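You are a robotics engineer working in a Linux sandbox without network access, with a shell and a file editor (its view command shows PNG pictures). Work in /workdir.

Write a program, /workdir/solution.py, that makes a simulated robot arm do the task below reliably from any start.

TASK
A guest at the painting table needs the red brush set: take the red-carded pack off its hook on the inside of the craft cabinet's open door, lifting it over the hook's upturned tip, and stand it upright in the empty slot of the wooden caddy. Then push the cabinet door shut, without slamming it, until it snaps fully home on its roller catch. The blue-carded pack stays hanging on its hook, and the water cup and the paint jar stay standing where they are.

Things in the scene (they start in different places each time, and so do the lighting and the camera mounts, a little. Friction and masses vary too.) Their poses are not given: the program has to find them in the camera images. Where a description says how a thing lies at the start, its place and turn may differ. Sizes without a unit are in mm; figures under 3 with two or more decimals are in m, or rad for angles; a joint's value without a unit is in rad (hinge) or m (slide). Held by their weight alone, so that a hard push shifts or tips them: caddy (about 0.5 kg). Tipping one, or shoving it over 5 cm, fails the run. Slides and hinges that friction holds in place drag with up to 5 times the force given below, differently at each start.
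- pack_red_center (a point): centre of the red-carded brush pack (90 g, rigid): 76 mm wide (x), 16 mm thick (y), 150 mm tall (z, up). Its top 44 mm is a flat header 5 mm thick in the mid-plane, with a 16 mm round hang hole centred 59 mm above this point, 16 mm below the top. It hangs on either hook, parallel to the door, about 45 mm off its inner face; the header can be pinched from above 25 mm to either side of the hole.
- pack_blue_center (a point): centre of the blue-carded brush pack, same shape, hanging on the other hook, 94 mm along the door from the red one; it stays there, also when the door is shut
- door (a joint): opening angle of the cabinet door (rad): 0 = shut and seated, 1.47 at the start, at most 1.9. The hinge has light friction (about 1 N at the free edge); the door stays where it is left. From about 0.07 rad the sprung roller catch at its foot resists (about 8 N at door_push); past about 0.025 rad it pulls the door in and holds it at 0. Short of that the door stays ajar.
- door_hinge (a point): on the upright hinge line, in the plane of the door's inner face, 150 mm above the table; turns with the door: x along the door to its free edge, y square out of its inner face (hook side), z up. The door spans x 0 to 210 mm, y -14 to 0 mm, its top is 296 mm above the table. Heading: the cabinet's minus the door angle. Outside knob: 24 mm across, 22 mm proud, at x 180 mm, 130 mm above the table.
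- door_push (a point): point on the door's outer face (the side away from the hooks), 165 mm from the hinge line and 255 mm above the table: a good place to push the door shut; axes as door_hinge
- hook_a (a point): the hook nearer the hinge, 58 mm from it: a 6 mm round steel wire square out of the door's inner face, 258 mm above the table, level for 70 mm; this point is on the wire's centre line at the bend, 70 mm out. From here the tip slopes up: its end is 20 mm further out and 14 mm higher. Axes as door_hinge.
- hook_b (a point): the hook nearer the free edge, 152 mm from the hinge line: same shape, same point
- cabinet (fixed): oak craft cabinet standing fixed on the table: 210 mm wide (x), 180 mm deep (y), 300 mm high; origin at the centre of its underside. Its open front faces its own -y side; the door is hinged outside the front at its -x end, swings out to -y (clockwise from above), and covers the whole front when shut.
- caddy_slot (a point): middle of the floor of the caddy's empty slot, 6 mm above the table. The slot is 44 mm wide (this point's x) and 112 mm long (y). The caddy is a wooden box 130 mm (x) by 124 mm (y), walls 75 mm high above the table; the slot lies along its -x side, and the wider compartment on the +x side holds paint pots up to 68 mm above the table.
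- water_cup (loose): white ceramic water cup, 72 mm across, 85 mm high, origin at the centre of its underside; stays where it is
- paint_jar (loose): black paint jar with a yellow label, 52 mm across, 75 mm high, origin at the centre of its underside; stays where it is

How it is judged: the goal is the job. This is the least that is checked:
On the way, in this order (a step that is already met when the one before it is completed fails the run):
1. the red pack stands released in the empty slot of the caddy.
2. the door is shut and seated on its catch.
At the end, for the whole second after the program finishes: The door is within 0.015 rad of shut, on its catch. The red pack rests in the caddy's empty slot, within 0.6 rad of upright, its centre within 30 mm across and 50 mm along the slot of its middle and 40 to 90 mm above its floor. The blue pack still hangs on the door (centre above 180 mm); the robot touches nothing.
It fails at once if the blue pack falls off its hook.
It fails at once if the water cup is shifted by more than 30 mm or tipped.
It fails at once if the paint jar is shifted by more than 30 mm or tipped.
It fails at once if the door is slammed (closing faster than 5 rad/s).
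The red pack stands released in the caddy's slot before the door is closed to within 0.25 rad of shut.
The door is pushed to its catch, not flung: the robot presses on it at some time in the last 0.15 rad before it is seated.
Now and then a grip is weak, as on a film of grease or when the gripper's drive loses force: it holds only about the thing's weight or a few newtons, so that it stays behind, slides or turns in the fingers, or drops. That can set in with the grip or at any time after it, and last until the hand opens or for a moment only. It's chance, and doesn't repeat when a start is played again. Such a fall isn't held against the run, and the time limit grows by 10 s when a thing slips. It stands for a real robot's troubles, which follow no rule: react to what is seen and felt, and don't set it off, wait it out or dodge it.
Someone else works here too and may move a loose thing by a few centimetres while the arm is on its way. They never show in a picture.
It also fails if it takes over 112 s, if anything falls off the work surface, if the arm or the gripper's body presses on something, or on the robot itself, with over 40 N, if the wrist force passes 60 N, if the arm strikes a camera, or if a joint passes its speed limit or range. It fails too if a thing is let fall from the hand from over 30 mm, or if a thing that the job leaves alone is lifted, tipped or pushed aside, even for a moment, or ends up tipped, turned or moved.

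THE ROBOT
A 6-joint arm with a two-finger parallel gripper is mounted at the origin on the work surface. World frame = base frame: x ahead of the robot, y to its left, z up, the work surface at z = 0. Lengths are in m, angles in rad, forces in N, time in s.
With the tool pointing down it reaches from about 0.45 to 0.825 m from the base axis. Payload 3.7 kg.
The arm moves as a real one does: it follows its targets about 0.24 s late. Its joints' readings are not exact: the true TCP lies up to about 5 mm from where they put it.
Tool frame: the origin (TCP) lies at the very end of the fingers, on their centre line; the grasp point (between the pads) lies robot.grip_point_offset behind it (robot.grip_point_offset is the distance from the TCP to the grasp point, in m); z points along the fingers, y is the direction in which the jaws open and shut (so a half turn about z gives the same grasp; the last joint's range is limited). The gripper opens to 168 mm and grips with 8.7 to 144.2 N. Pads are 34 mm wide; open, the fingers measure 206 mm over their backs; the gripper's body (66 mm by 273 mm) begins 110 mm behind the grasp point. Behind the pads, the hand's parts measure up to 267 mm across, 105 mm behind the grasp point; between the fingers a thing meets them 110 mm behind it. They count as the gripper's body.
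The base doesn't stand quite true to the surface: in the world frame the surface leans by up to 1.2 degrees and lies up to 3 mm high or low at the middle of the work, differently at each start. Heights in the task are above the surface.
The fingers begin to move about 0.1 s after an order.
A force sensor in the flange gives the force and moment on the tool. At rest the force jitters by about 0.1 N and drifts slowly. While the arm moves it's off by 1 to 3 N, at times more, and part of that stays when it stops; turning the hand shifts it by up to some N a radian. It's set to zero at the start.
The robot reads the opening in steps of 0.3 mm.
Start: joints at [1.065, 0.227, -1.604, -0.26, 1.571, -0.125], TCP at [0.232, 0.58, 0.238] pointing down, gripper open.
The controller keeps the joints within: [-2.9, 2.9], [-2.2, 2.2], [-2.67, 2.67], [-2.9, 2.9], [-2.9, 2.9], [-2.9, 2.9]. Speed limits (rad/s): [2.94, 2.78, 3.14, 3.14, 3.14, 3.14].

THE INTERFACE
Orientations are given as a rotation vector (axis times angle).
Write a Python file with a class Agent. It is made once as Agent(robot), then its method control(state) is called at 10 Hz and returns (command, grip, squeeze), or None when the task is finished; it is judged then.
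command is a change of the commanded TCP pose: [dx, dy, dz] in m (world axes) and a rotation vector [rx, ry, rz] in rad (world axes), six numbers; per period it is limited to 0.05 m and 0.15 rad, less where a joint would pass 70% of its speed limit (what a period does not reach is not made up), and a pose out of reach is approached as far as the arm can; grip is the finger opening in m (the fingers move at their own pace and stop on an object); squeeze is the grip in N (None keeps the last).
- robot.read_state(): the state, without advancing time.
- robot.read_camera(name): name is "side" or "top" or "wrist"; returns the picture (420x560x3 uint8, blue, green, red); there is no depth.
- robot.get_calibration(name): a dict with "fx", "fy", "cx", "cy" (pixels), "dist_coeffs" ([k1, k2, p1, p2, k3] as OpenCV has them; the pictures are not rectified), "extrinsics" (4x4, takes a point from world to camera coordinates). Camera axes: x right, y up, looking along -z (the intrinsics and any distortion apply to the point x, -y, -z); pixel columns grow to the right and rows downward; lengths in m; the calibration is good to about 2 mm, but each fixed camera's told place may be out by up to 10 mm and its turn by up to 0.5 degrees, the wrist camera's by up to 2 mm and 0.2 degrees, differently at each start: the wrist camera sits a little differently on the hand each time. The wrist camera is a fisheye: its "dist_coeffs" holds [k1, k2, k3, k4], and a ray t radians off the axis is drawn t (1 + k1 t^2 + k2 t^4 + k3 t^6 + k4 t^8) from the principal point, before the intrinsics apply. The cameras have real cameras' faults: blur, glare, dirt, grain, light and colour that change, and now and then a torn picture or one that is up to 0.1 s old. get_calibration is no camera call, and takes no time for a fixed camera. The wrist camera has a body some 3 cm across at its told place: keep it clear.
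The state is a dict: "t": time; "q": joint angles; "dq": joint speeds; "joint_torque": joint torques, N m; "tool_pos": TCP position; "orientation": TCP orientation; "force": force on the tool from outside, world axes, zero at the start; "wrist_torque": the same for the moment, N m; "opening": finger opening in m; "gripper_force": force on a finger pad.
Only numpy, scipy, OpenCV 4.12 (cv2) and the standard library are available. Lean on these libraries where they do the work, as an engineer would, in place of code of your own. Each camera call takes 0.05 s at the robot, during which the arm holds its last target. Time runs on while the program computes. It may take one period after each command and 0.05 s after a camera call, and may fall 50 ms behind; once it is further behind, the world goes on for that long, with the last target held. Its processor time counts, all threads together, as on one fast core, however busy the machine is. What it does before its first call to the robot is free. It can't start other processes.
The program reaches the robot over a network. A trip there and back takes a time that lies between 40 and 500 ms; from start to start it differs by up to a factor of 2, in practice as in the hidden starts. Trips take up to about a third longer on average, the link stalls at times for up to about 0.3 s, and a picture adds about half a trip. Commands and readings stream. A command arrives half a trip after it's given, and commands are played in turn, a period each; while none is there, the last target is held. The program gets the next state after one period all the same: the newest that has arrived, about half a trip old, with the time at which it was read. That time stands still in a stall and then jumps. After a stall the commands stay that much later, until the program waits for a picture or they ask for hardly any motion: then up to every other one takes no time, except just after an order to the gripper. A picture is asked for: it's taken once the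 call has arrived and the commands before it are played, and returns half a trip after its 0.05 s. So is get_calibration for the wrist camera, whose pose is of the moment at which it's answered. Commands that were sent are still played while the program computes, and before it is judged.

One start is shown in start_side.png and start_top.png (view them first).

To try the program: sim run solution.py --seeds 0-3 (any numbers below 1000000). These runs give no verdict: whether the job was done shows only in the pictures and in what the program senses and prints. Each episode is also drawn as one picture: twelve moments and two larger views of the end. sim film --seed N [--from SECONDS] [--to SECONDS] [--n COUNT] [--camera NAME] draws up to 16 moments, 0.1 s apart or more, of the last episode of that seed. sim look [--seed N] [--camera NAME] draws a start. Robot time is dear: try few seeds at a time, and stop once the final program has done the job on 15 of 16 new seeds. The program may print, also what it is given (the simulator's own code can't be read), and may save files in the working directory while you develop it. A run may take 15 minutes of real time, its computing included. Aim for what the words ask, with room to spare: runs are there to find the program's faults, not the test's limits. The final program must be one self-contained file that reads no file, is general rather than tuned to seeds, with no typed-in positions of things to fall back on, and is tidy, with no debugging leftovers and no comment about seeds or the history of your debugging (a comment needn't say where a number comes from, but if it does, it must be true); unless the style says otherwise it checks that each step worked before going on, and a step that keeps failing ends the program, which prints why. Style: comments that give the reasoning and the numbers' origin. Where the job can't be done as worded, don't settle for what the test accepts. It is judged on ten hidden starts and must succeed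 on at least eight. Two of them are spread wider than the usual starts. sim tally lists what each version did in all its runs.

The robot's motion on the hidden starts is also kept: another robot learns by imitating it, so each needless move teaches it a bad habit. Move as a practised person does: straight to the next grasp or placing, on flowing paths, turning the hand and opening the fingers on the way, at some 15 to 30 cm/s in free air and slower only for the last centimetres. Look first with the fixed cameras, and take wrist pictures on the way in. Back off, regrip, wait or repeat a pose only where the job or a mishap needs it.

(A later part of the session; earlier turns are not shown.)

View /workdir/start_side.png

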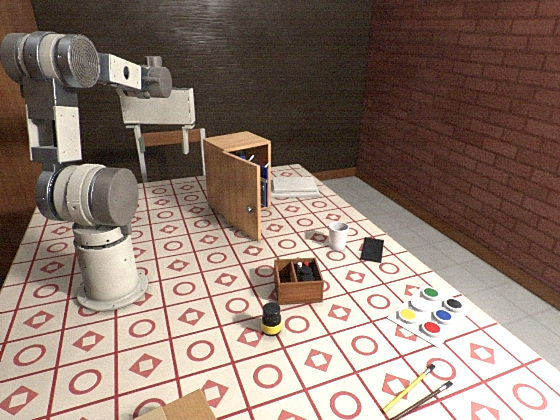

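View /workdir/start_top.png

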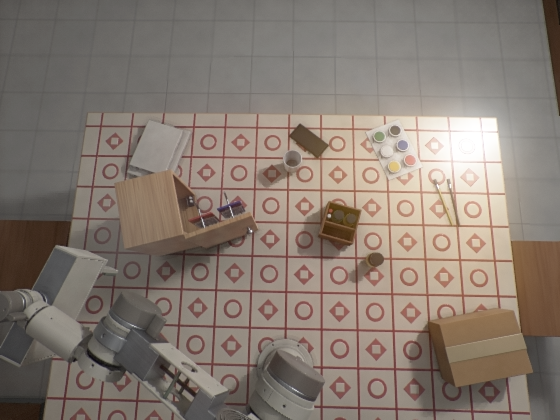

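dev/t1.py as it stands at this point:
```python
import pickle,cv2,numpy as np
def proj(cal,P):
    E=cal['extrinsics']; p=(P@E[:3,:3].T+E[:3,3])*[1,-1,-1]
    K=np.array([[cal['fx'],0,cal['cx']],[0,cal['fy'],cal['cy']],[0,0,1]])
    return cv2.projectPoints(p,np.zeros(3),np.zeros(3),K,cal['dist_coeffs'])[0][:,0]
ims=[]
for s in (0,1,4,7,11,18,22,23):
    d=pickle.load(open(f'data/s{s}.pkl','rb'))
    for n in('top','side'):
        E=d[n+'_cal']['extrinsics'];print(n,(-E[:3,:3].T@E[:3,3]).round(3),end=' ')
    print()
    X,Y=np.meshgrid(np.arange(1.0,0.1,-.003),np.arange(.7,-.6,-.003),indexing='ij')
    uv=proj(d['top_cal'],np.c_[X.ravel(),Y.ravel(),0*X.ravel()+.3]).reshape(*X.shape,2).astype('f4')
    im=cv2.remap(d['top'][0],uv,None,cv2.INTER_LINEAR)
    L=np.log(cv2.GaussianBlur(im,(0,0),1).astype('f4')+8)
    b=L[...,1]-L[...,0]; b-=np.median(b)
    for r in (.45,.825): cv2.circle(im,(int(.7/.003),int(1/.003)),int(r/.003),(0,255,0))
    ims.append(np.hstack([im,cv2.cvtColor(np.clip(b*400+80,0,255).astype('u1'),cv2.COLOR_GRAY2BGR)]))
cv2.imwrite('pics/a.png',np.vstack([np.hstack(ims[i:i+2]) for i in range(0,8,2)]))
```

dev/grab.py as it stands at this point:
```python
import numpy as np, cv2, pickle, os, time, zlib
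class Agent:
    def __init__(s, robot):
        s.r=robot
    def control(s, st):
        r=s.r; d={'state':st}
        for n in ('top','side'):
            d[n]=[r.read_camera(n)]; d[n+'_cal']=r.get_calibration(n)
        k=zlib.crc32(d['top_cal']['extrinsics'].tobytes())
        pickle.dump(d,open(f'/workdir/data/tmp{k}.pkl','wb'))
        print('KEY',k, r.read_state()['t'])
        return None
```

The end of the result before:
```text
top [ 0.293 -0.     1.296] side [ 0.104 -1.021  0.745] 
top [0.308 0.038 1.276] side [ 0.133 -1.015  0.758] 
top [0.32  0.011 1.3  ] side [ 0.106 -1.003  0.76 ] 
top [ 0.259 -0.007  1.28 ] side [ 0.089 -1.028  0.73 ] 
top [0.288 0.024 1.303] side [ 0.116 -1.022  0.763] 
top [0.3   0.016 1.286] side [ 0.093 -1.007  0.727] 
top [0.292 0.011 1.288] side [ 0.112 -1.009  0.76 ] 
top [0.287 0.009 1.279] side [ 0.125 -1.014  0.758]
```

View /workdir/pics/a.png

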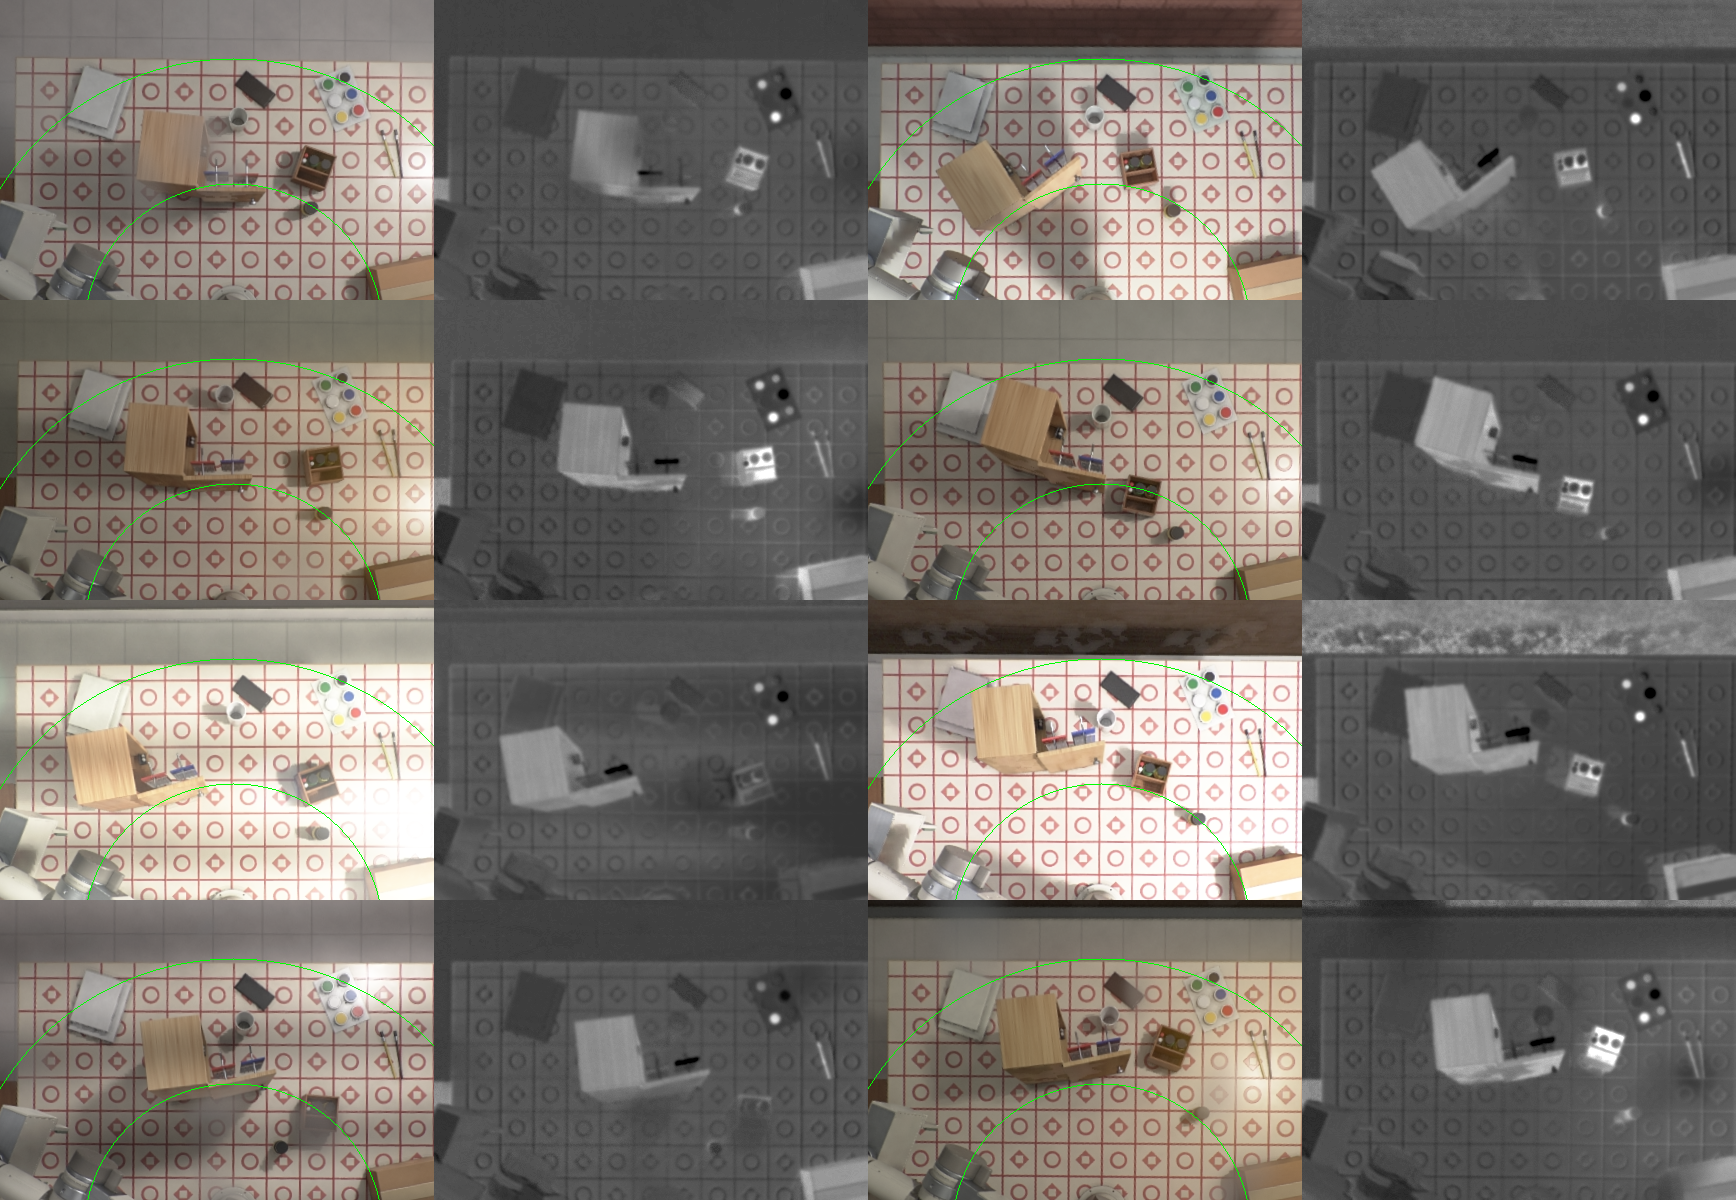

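```bash
cd /workdir; cat > dev/vis.py <<'E'
import cv2
import numpy as np
from scipy.optimize import least_squares
from scipy.spatial.transform import Rotation

cv2.setNumThreads(1)

def frame(xyz=(0, 0, 0), yaw=0.0, lean=(0, 0)):
    T = np.eye(4)
    T[:3, :3] = cv2.Rodrigues(np.array([*lean, 0.0]))[0] @ cv2.Rodrigues(np.array([0.0, 0.0, yaw]))[0]
    T[:3, 3] = xyz
    return T

def apply(T, points):
    return np.asarray(points, float) @ T[:3, :3].T + T[:3, 3]

class View:
    def __init__(self, image, cal, pose=None):
        self.image = image
        self.K = np.array([[cal["fx"], 0, cal["cx"]], [0, cal["fy"], cal["cy"]], [0, 0, 1]])
        self.dist = np.asarray(cal["dist_coeffs"], float)
        self.pose = camera_pose(cal) if pose is None else pose
        self.log = np.log(cv2.GaussianBlur(image.astype(np.float32), (0, 0), 0.7) + 12)

    @property
    def eye(self):
        return self.pose[:3, 3]

    def project(self, points):
        p = (np.asarray(points) - self.eye) @ self.pose[:3, :3]
        p[..., 2] = np.maximum(p[..., 2], 0.01)
        lens = cv2.fisheye if len(self.dist) == 4 else cv2
        uv = lens.projectPoints(p.reshape(-1, 1, 3), np.zeros(3), np.zeros(3), self.K, self.dist)[0]
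        return uv.reshape(p.shape[:-1] + (2,))

    def sample(self, uv):
        return cv2.remap(self.log, uv.astype(np.float32), None, cv2.INTER_LINEAR, borderMode=cv2.BORDER_REPLICATE)

def camera_pose(cal):
    return np.linalg.inv(cal["extrinsics"]) @ np.diag([1.0, -1, -1, 1])

class Box:
    def __init__(self, x, y, z):
        self.lo, self.hi = np.array([x, y, z], float).T / 1000
        self.corners = np.array([[a, b, c] for a in x for b in y for c in z]) / 1000
        self.edges = [self.corners[[i, i | k]] for i in range(8) for k in (1, 2, 4) if not i & k]

    def hides(self, points, eye, shrink=0.0005):
        ray = eye - points
        ray[np.abs(ray) < 1e-9] = 1e-9
        a, b = (self.lo + shrink - points) / ray, (self.hi - shrink - points) / ray
        enter, leave = np.minimum(a, b).max(1), np.maximum(a, b).min(1)
        return (enter < leave) & (leave > 0) & (enter < 1)

class Part:
    def __init__(self, boxes, edges, spacing):
        self.boxes = boxes
        pts, dirs = [], []
        for a, b in edges:
            n = max(1, round(np.linalg.norm(b - a) / spacing))
            pts += [a + (b - a) * (i + 0.5) / n for i in range(n)]
            dirs += [(b - a) / n] * n
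        self.points, self.steps = np.array(pts), np.array(dirs)

def top_edges(box):
    return [e for e in box.edges if (e[:, 2] == box.hi[2]).all()]

CAB = Box((-105, 105), (-90, 90), (0, 300))
DOOR = Box((0, 210), (-14, 0), (4, 296))
HINGE = (-0.105, -0.091, 0)
CABP = Part([CAB], CAB.edges, 0.015)
DOORP = Part([DOOR], DOOR.edges, 0.015)
CADDY = Box((-65, 65), (-62, 62), (0, 75))
SLOT = Box((-59, -15), (-56, 56), (6, 75))
POTS = Box((-9, 59), (-56, 56), (6, 75))
CADDYP = Part([CADDY], CADDY.edges + top_edges(SLOT) + top_edges(POTS), 0.012)

def cabinet_model(p):
    T = frame(p[:3], p[3], p[4:6])
    return [(CABP, T), (DOORP, T @ frame(HINGE, -p[6]))]

def caddy_model(p):
    return [(CADDYP, frame(p[:3], p[3], p[4:6]))]

def edge_points(parts):
    return np.vstack([apply(T, part.points) for part, T in parts])

def edge_steps(parts):
    return np.vstack([part.steps @ T[:3, :3].T for part, T in parts])

def unhidden(points, eye, parts):
    seen = np.ones(len(points), bool)
    for part, T in parts:
        back = np.linalg.inv(T)
        for box in part.boxes:
            seen &= ~box.hides(apply(back, points), apply(back, eye))
    return seen

def gradients(im):
    return cv2.Sobel(im, cv2.CV_32F, 1, 0, scale=1/8), cv2.Sobel(im, cv2.CV_32F, 0, 1, scale=1/8)

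class Plan:
    """view rectified on plane z"""
    def __init__(self, view, centre, half, z, res):
        self.view, self.z, self.res = view, z, res
        self.centre = np.asarray(centre[:2])
        n = np.ceil(np.asarray(half) / res / 4).astype(int)
        gx, gy = np.meshgrid(*[c + 4 * res * np.arange(-k, k + 1) for c, k in zip(centre, n)])
        uv = view.project(np.dstack([gx, gy, np.full(gx.shape, z)])).astype(np.float32)
        size = tuple(16 * n + 1)
        uv = cv2.warpAffine(uv, np.array([[8., 0, 0], [0, 8, 0]]), size)
        im = cv2.GaussianBlur(view.sample(uv), (0, 0), 1.2)[::2, ::2]
        self.im = im
        dx, dy = gradients(im)
        wx, wy = dx[..., 1] - dx[..., 0], dy[..., 1] - dy[..., 0]
        w = np.sqrt(wx ** 2 + wy ** 2 + 0.02 ** 2)
        xx, yy, xy = (dx * dx).mean(2), (dy * dy).mean(2), (dx * dy).mean(2)
        e = xx + yy + 0.03 ** 2
        self.field = np.dstack([wx / w, wy / w, (xx - yy) / e, 2 * xy / e])

    def match(self, parts, origin, radius, outline_only=False):
        n = int(radius / self.res)
        eye = self.view.eye
        def pix(P):
            on = eye[:2] + (P[:, :2] - eye[:2]) * ((self.z - eye[2]) / (P[:, 2:] - eye[2]))
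            return (on - origin[:2]) / self.res + n
        mask = np.zeros((2 * n + 1,) * 2, np.uint8)
        for part, T in parts:
            for box in part.boxes:
                cv2.fillConvexPoly(mask, cv2.convexHull(np.int32(16 * pix(apply(T, box.corners)))), 255, cv2.LINE_8, 4)
        t = np.dstack(gradients(mask))
        t /= np.linalg.norm(t, axis=2).sum()
        if outline_only:
            return cv2.matchTemplate(self.field[..., :2], t, cv2.TM_CCORR)
        P, S = edge_points(parts), edge_steps(parts)
        seen = unhidden(P, eye, parts)
        a, b = pix((P - S / 2)[seen]), pix((P + S / 2)[seen])
        lines = np.zeros_like(t)
        for p, q, ang in zip(np.int32(16 * a).tolist(), np.int32(16 * b).tolist(), 2 * np.arctan2(*(b - a).T[::-1])):
            cv2.line(lines, p, q, (-np.cos(ang), -np.sin(ang)), 1, cv2.LINE_8, 4)
        lines /= np.linalg.norm(lines, axis=2).sum()
        return cv2.matchTemplate(self.field, np.dstack([t, lines]), cv2.TM_CCORR) / 2

def search(views, model, p, reach, turns, z, radius, res, outline_only=False, slack=0.02, allow=None):
    plans = [Plan(v, p, np.add(reach, radius) * np.ones(2), p[2] + z, res) for v in views]
    k = 2 * int(slack / res) + 1
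    out = []
    for turn in turns:
        q = np.array(p, float); q[3] += turn
        maps = [pl.match(model(q), q, radius, outline_only) for pl in plans]
        score = (maps[0] + sum(cv2.dilate(m, np.ones((k, k))) for m in maps[1:])) / len(maps)
        _, best, _, at = cv2.minMaxLoc(score)
        q[:2] += (np.array(at) - (np.array(score.shape[::-1]) - 1) / 2) * res
        out.append((best, q))
    return sorted(out, key=lambda r: -r[0])

def draw(view, parts, k=2, extra=()):
    im = cv2.resize(view.image, None, fx=k, fy=k, interpolation=cv2.INTER_CUBIC)
    P = edge_points(parts); P = P[unhidden(P, view.eye, list(parts)+list(extra))]
    for u in view.project(P):
        if np.abs(u).max()<2000: cv2.circle(im, tuple(np.int32(((u + .5) * k - .5) * 16).tolist()), 16, (0, 255, 0), -1, cv2.LINE_AA, 4)
    return im
E
cat > dev/t2.py <<'E'
import sys,pickle,time; sys.path.insert(0,'dev')
from vis import *
np.set_printoptions(precision=3,suppress=True,linewidth=200)
ims=[]
for s in range(24):
    d=pickle.load(open(f'data/s{s}.pkl','rb')); t=time.process_time()
    top,side=[View(d[n][0],d[n+'_cal']) for n in('top','side')]
    r=search([top],cabinet_model,[.55,0,0,0,0,0,1.47],(.35,.6),np.radians(np.arange(0,360,10)),.3,.38,.012,True)
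    s0=r[0][0]
    r=search([top,side],cabinet_model,r[0][1],.06,np.radians(np.arange(-15,16,3)),.3,.38,.005)
    cab=r[0][1]; s1=r[0][0]; t1=time.process_time()-t
    r=search([top,side],caddy_model,[.55,0,0,0,0,0],(.35,.6),np.radians(np.arange(-45,45,10)),.075,.2,.007,True)
    s2=r[0][0]
    r=search([top,side],caddy_model,r[0][1],.03,np.radians(np.arange(-12,13,3)),.075,.2,.003)
    r=search([top,side],caddy_model,r[0][1],.03,np.radians(np.arange(0,360,90)),.075,.2,.003)
    cad=r[0][1]
    D=cabinet_model(cab)[1][1]; slot=apply(caddy_model(cad)[0][1],[-.037,0,0])
    print(s,np.array([s0,s1]),cab[[0,1,3]],'|',round(s2,2),np.array([x[0] for x in r]),cad[[0,1,3]],'t %.2f %.2f'%(t1,time.process_time()-t),'push r %.3f slot r %.3f'%(np.linalg.norm(apply(D,[.165,-.05,0])),np.linalg.norm(slot)),apply(np.linalg.inv(D),slot)[:2])
    parts=cabinet_model(cab)+caddy_model(cad)
    ims.append(draw(top,parts,1.5)[150:480,120:630])
cv2.imwrite('pics/a.png',np.vstack([np.hstack(ims[i:i+4]) for i in range(0,24,4)]))
E
python3 dev/t2.py
```

View /workdir/pics/a.png

```text
0 [0.677 0.525] [0.557 0.192 6.161] | 0.74 [0.723 0.665 0.59  0.589] [ 0.546 -0.3   -0.332] t 0.21 0.39 push r 0.391 slot r 0.587 [0.401 0.078]
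1 [0.698 0.632] [0.449 0.37  0.576] | 0.7 [0.631 0.581 0.559 0.553] [ 0.543 -0.15   0.14 ] t 0.20 0.38 push r 0.481 slot r 0.530 [ 0.365 -0.171]
2 [0.757 0.65 ] [0.538 0.286 0.   ] | 0.76 [0.749 0.704 0.662 0.641] [ 0.651 -0.255 -0.14 ] t 0.20 0.38 push r 0.401 slot r 0.663 [0.461 0.136]
3 [0.822 0.585] [0.572 0.221 0.175] | 0.74 [0.651 0.6   0.523 0.522] [ 0.606 -0.29  -0.332] t 0.21 0.39 push r 0.485 slot r 0.635 [ 0.4   -0.023]
4 [0.772 0.657] [ 0.584  0.236 -0.052] | 0.69 [0.727 0.675 0.619 0.611] [ 0.55  -0.338  0.14 ] t 0.21 0.39 push r 0.433 slot r 0.617 [0.495 0.015]
5 [0.74  0.553] [0.497 0.279 0.175] | 0.63 [0.696 0.635 0.605 0.601] [ 0.488 -0.3    0.035] t 0.20 0.39 push r 0.406 slot r 0.542 [ 0.466 -0.088]
6 [0.733 0.583] [0.502 0.262 0.297] | 0.76 [0.771 0.726 0.64  0.631] [ 0.487 -0.195  0.087] t 0.20 0.39 push r 0.447 slot r 0.492 [ 0.324 -0.112]
7 [0.742 0.6  ] [0.646 0.248 5.986] | 0.68 [0.677 0.631 0.548 0.54 ] [ 0.453 -0.147 -0.209] t 0.20 0.39 push r 0.440 slot r 0.439 [ 0.345 -0.036]
8 [0.705 0.627] [0.478 0.305 0.175] | 0.68 [0.685 0.646 0.609 0.593] [ 0.603 -0.276  0.262] t 0.20 0.39 push r 0.388 slot r 0.635 [0.513 0.039]
9 [0.711 0.598] [0.608 0.281 0.349] | 0.63 [0.635 0.586 0.537 0.534] [ 0.497 -0.352 -0.157] t 0.20 0.39 push r 0.567 slot r 0.576 [ 0.421 -0.292]
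10 [0.769 0.681] [0.514 0.368 0.175] | 0.69 [0.679 0.627 0.558 0.556] [ 0.505 -0.342 -0.209] t 0.20 0.40 push r 0.432 slot r 0.576 [ 0.584 -0.121]
11 [0.744 0.586] [0.507 0.401 0.175] | 0.55 [0.627 0.582 0.517 0.508] [ 0.488 -0.318  0.314] t 0.21 0.41 push r 0.433 slot r 0.560 [ 0.608 -0.137]
12 [0.652 0.502] [0.442 0.44  0.471] | 0.77 [0.736 0.679 0.623 0.619] [ 0.582 -0.174  0.14 ] t 0.21 0.42 push r 0.461 slot r 0.574 [ 0.497 -0.135]
13 [0.801 0.55 ] [ 0.615  0.226 -0.052] | 0.5 [0.24  0.229 0.218 0.218] [ 0.569  0.233 -0.14 ] t 0.22 0.41 push r 0.464 slot r 0.583 [-0.096  0.032]
14 [0.773 0.562] [0.497 0.221 0.349] | 0.7 [0.635 0.589 0.531 0.522] [ 0.596 -0.234 -0.035] t 0.21 0.40 push r 0.462 slot r 0.606 [ 0.356 -0.028]
15 [0.747 0.573] [0.658 0.207 5.76 ] | 0.63 [0.639 0.593 0.576 0.566] [ 0.467 -0.304 -0.157] t 0.20 0.40 push r 0.411 slot r 0.524 [0.474 0.113]
16 [0.677 0.476] [0.435 0.392 0.524] | 0.77 [0.744 0.684 0.631 0.631] [ 0.581 -0.139  0.314] t 0.20 0.39 push r 0.456 slot r 0.566 [ 0.425 -0.114]
17 [0.672 0.625] [0.615 0.315 0.052] | 0.65 [0.622 0.577 0.511 0.501] [ 0.484 -0.238 -0.262] t 0.20 0.39 push r 0.493 slot r 0.503 [ 0.432 -0.134]
18 [0.763 0.594] [0.642 0.296 0.07 ] | 0.75 [0.685 0.65  0.586 0.567] [ 0.519 -0.189 -0.262] t 0.20 0.39 push r 0.523 slot r 0.515 [ 0.362 -0.124]
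19 [0.624 0.575] [0.617 0.327 5.812] | 0.72 [0.659 0.606 0.559 0.553] [ 0.536 -0.304 -0.314] t 0.21 0.40 push r 0.408 slot r 0.580 [0.54 0.23]
20 [0.769 0.687] [0.533 0.238 0.052] | 0.59 [0.625 0.571 0.521 0.498] [ 0.516 -0.206 -0.035] t 0.21 0.40 push r 0.410 slot r 0.521 [ 0.349 -0.007]
21 [0.626 0.62 ] [0.644 0.279 5.882] | 0.71 [0.701 0.648 0.578 0.575] [ 0.389 -0.259 -0.035] t 0.21 0.40 push r 0.426 slot r 0.436 [ 0.519 -0.006]
22 [0.728 0.627] [0.543 0.18  0.122] | 0.43 [0.56  0.511 0.476 0.474] [ 0.379 -0.325 -0.087] t 0.20 0.39 push r 0.448 slot r 0.470 [ 0.365 -0.193]
23 [0.761 0.655] [0.613 0.219 0.07 ] | 0.74 [0.691 0.64  0.564 0.563] [ 0.623 -0.258 -0.332] t 0.20 0.38 push r 0.496 slot r 0.637 [0.374 0.01 ]
```

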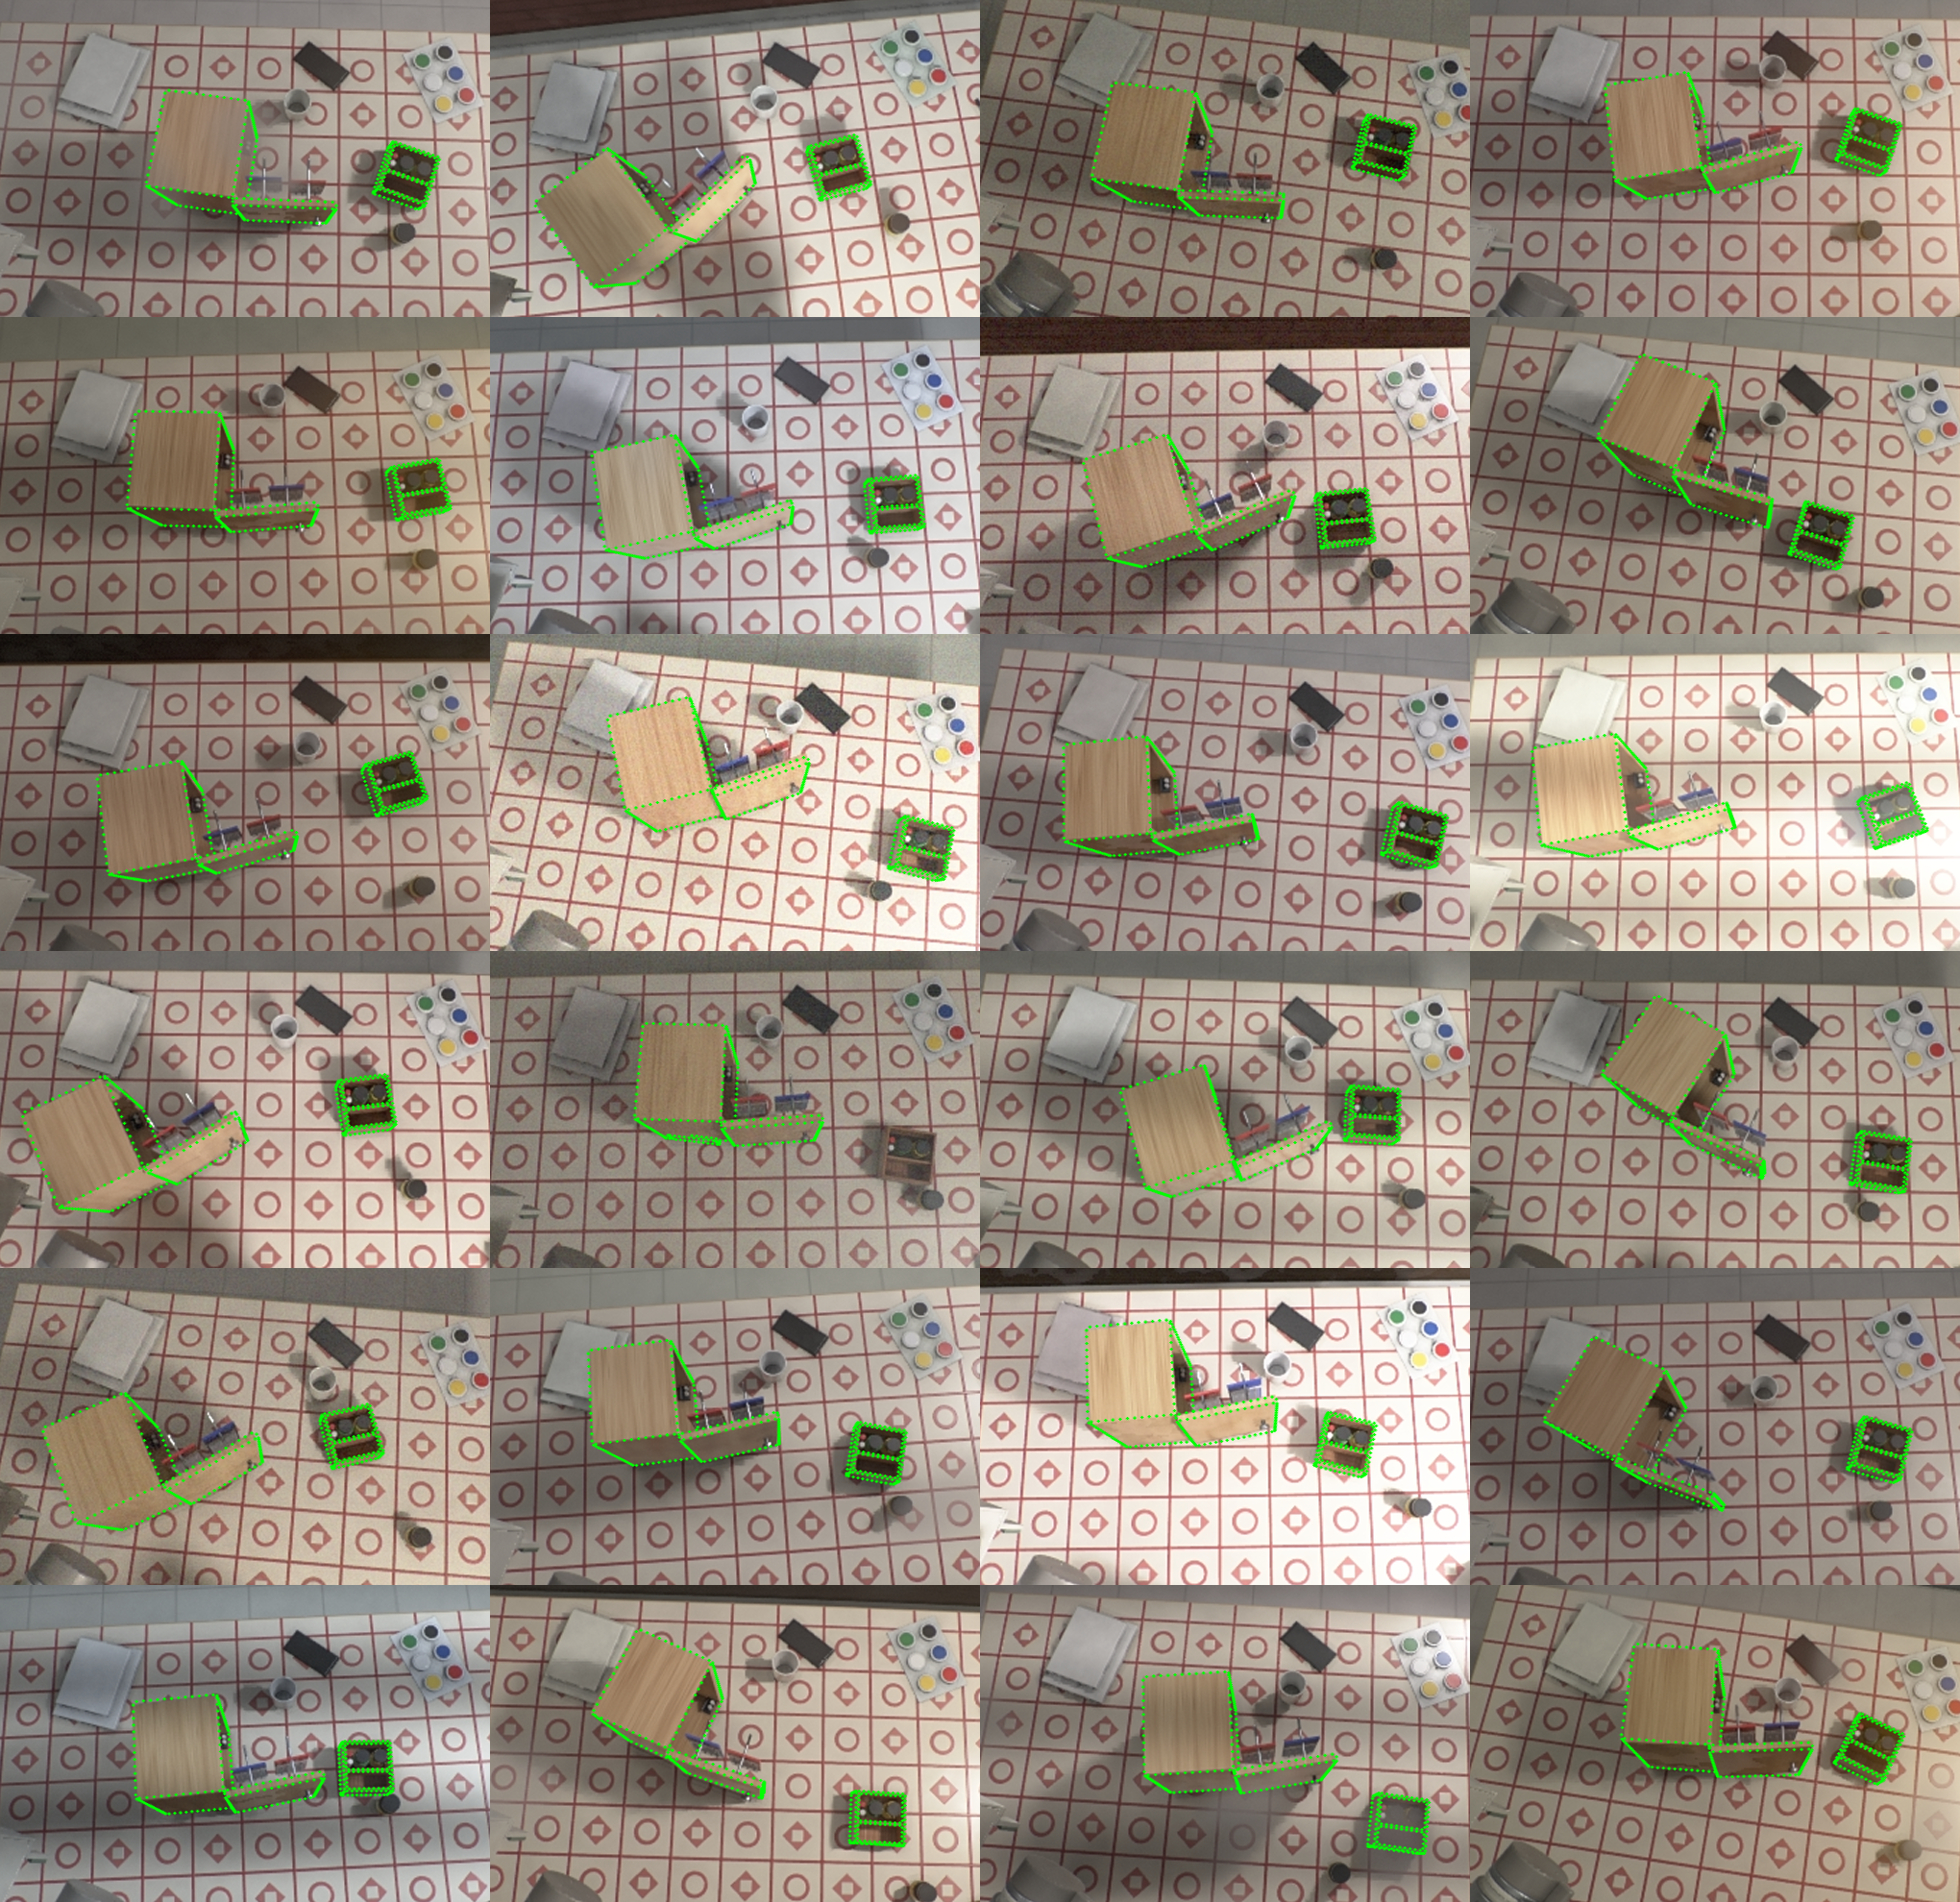

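```bash
cd /workdir; cat > dev/fly_body.py <<'E'
import pickle, zlib
from scipy.spatial.transform import Slerp
def down(yaw): return Rotation.from_euler('z',yaw)*Rotation.from_euler('x',np.pi)
class Agent:
    def __init__(s, robot):
        s.r=robot; s.g=s.run(); s.log=[]; s.pics=[]; s.grip=.168
    def control(s, st):
        s.st=st
        o=next(s.g,None)
        s.log.append((st,s.p.copy(),s.R.as_rotvec()))
        if o is None:
            k=zlib.crc32(s.r.get_calibration('top')['extrinsics'].tobytes())
            pickle.dump(dict(log=s.log,pics=s.pics,cab=s.cab,cad=s.cad),open(f'/workdir/data/tmp{k}.pkl','wb')); print('KEY',k)
        return o
    def go(s,p,R,v=.25):
        p0=s.p.copy(); sl=Slerp([0,1],Rotation.concatenate([s.R,R]))
        n=int(max(np.linalg.norm(p-p0)/v*1.5,(R*s.R.inv()).magnitude()*1.5/.9,.5)*10)+1
        for i in range(1,n+1):
            u=i/n; u=3*u*u-2*u**3
            q=p0+(p-p0)*u; Q=sl(min(u,1)); c=np.r_[q-s.p,(Q*s.R.inv()).as_rotvec()]; s.p,s.R=q,Q
            yield c,s.grip,20
    def wait(s,n):
        for i in range(n): yield np.zeros(6),s.grip,20
    def pic(s,tag,n='wrist'):
        t0=s.r.read_state()['t']; im=s.r.read_camera(n); st=s.r.read_state(); cal=s.r.get_calibration(n); s.pics.append((tag,n,im,cal,st,s.r.read_state())); print(tag,t0,st['t'],s.r.read_state()['t'],(st['tool_pos']-s.p).round(4))
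        return View(im,cal)
    def run(s):
        s.p=s.st['tool_pos'].copy(); s.R=Rotation.from_rotvec(s.st['orientation'])
        top,side=s.pic('start','top'),s.pic('start','side')
        r=search([top],cabinet_model,[.55,0,0,0,0,0,1.47],(.35,.6),np.radians(np.arange(0,360,10)),.3,.38,.012,True)
        cab=s.cab=search([top,side],cabinet_model,r[0][1],.06,np.radians(np.arange(-15,16,3)),.3,.38,.005)[0][1]
        r=search([top,side],caddy_model,[.55,0,0,0,0,0],(.35,.6),np.radians(np.arange(-45,45,10)),.075,.2,.007,True)
        cad=s.cad=search([top,side],caddy_model,r[0][1],.03,np.radians(np.arange(-12,13,3)),.075,.2,.003)[0][1]
        D=cabinet_model(cab)[1][1]; C=caddy_model(cad)[0][1]; R=down(cab[3]-1.47+np.pi)
        s.grip=.028
        yield from s.go(s.p+[0,0,.11],s.R)
        for x in (.086,.18):
            yield from s.go(apply(D,[x,.045,.33]),R); yield from s.wait(5); s.pic('hover')
        s.pic('hover','side')
        yield from s.go(apply(C,[-.037,-.028,.33]),down(cad[3]+np.pi/2))
        yield from s.go(apply(C,[-.037,-.028,.24]),s.R); yield from s.wait(5); s.pic('caddy')
        s.grip=0
        yield from s.go(apply(D,[.28,-.06,.26]),R)
        yield from s.go(apply(D,[.18,-.06,.26]),R); yield from s.wait(5); s.pic('push');s.pic('push','side')
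E
cat > dev/go.sh <<'E'
#!/bin/bash
# usage: go.sh program seeds prefix
sim run $1 --seeds $2 > log.txt; cat log.txt >> dev/all_logs.txt; cat log.txt
python3 - <<P
import re,os
for b in re.split(r'(?m)^seed ',open('log.txt').read())[1:]:
    m=re.search(r'KEY (\d+)',b)
    if m: os.rename(f'data/tmp{m[1]}.pkl','data/$3'+b.split(':')[0]+'.pkl')
P
E
chmod +x dev/go.sh; cat dev/vis.py dev/fly_body.py > dev/fly.py; dev/go.sh dev/fly.py 0-1 f
```

```text
seed 0: ran (19.27 s, 0.41 s of it while the program computed)
  peaks (forces smoothed over 0.04 s; joint_speed as a share of its limit): {'wrist_N': 2.16, 'joint_speed': 0.26}
  printed:
    start 0.0 0.4 0.4 [0. 0. 0.]
    start 0.4 1.0417 1.0417 [0. 0. 0.]
    hover 6.3167 7.0167 7.475 [0.     0.0003 0.0002]
    hover 8.5167 9.2333 9.575 [0.0001 0.0006 0.0002]
    hover 9.575 10.1583 10.1583 [0.0001 0.0001 0.0001]
    caddy 12.775 13.3417 13.7 [ 0.0002 -0.      0.0011]
    push 16.1167 16.7 17.0917 [ 0.0001 -0.0003  0.    ]
    push 17.0917 17.7833 17.7833 [0.0001 0.0001 0.0001]
    KEY 1152247642
seed 1: ran (15.87 s, 0.39 s of it while the program computed)
  peaks (forces smoothed over 0.04 s; joint_speed as a share of its limit): {'wrist_N': 2.03, 'joint_speed': 0.31}
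  printed:
    start 0.0 0.25 0.25 [0. 0. 0.]
    start 0.25 0.5333 0.5333 [0. 0. 0.]
    hover 5.05 5.4417 5.6417 [-0.0001  0.0004  0.0002]
    hover 6.725 7.1167 7.3167 [-0.0001  0.0008  0.0005]
    hover 7.3167 7.6667 7.6667 [0.0002 0.0002 0.0002]
    caddy 10.675 11.0167 11.2583 [0.0003 0.     0.0009]
    push 13.55 13.9167 14.1083 [ 0.0003 -0.0003 -0.0001]
    push 14.1083 14.4833 14.4833 [0.0001 0.0001 0.0001]
    KEY 3975913040
seed 0 drawn, picture: /workdir/pics/film_26_0.png
seed 1 drawn, picture: /workdir/pics/film_26_1.png
2 run
```

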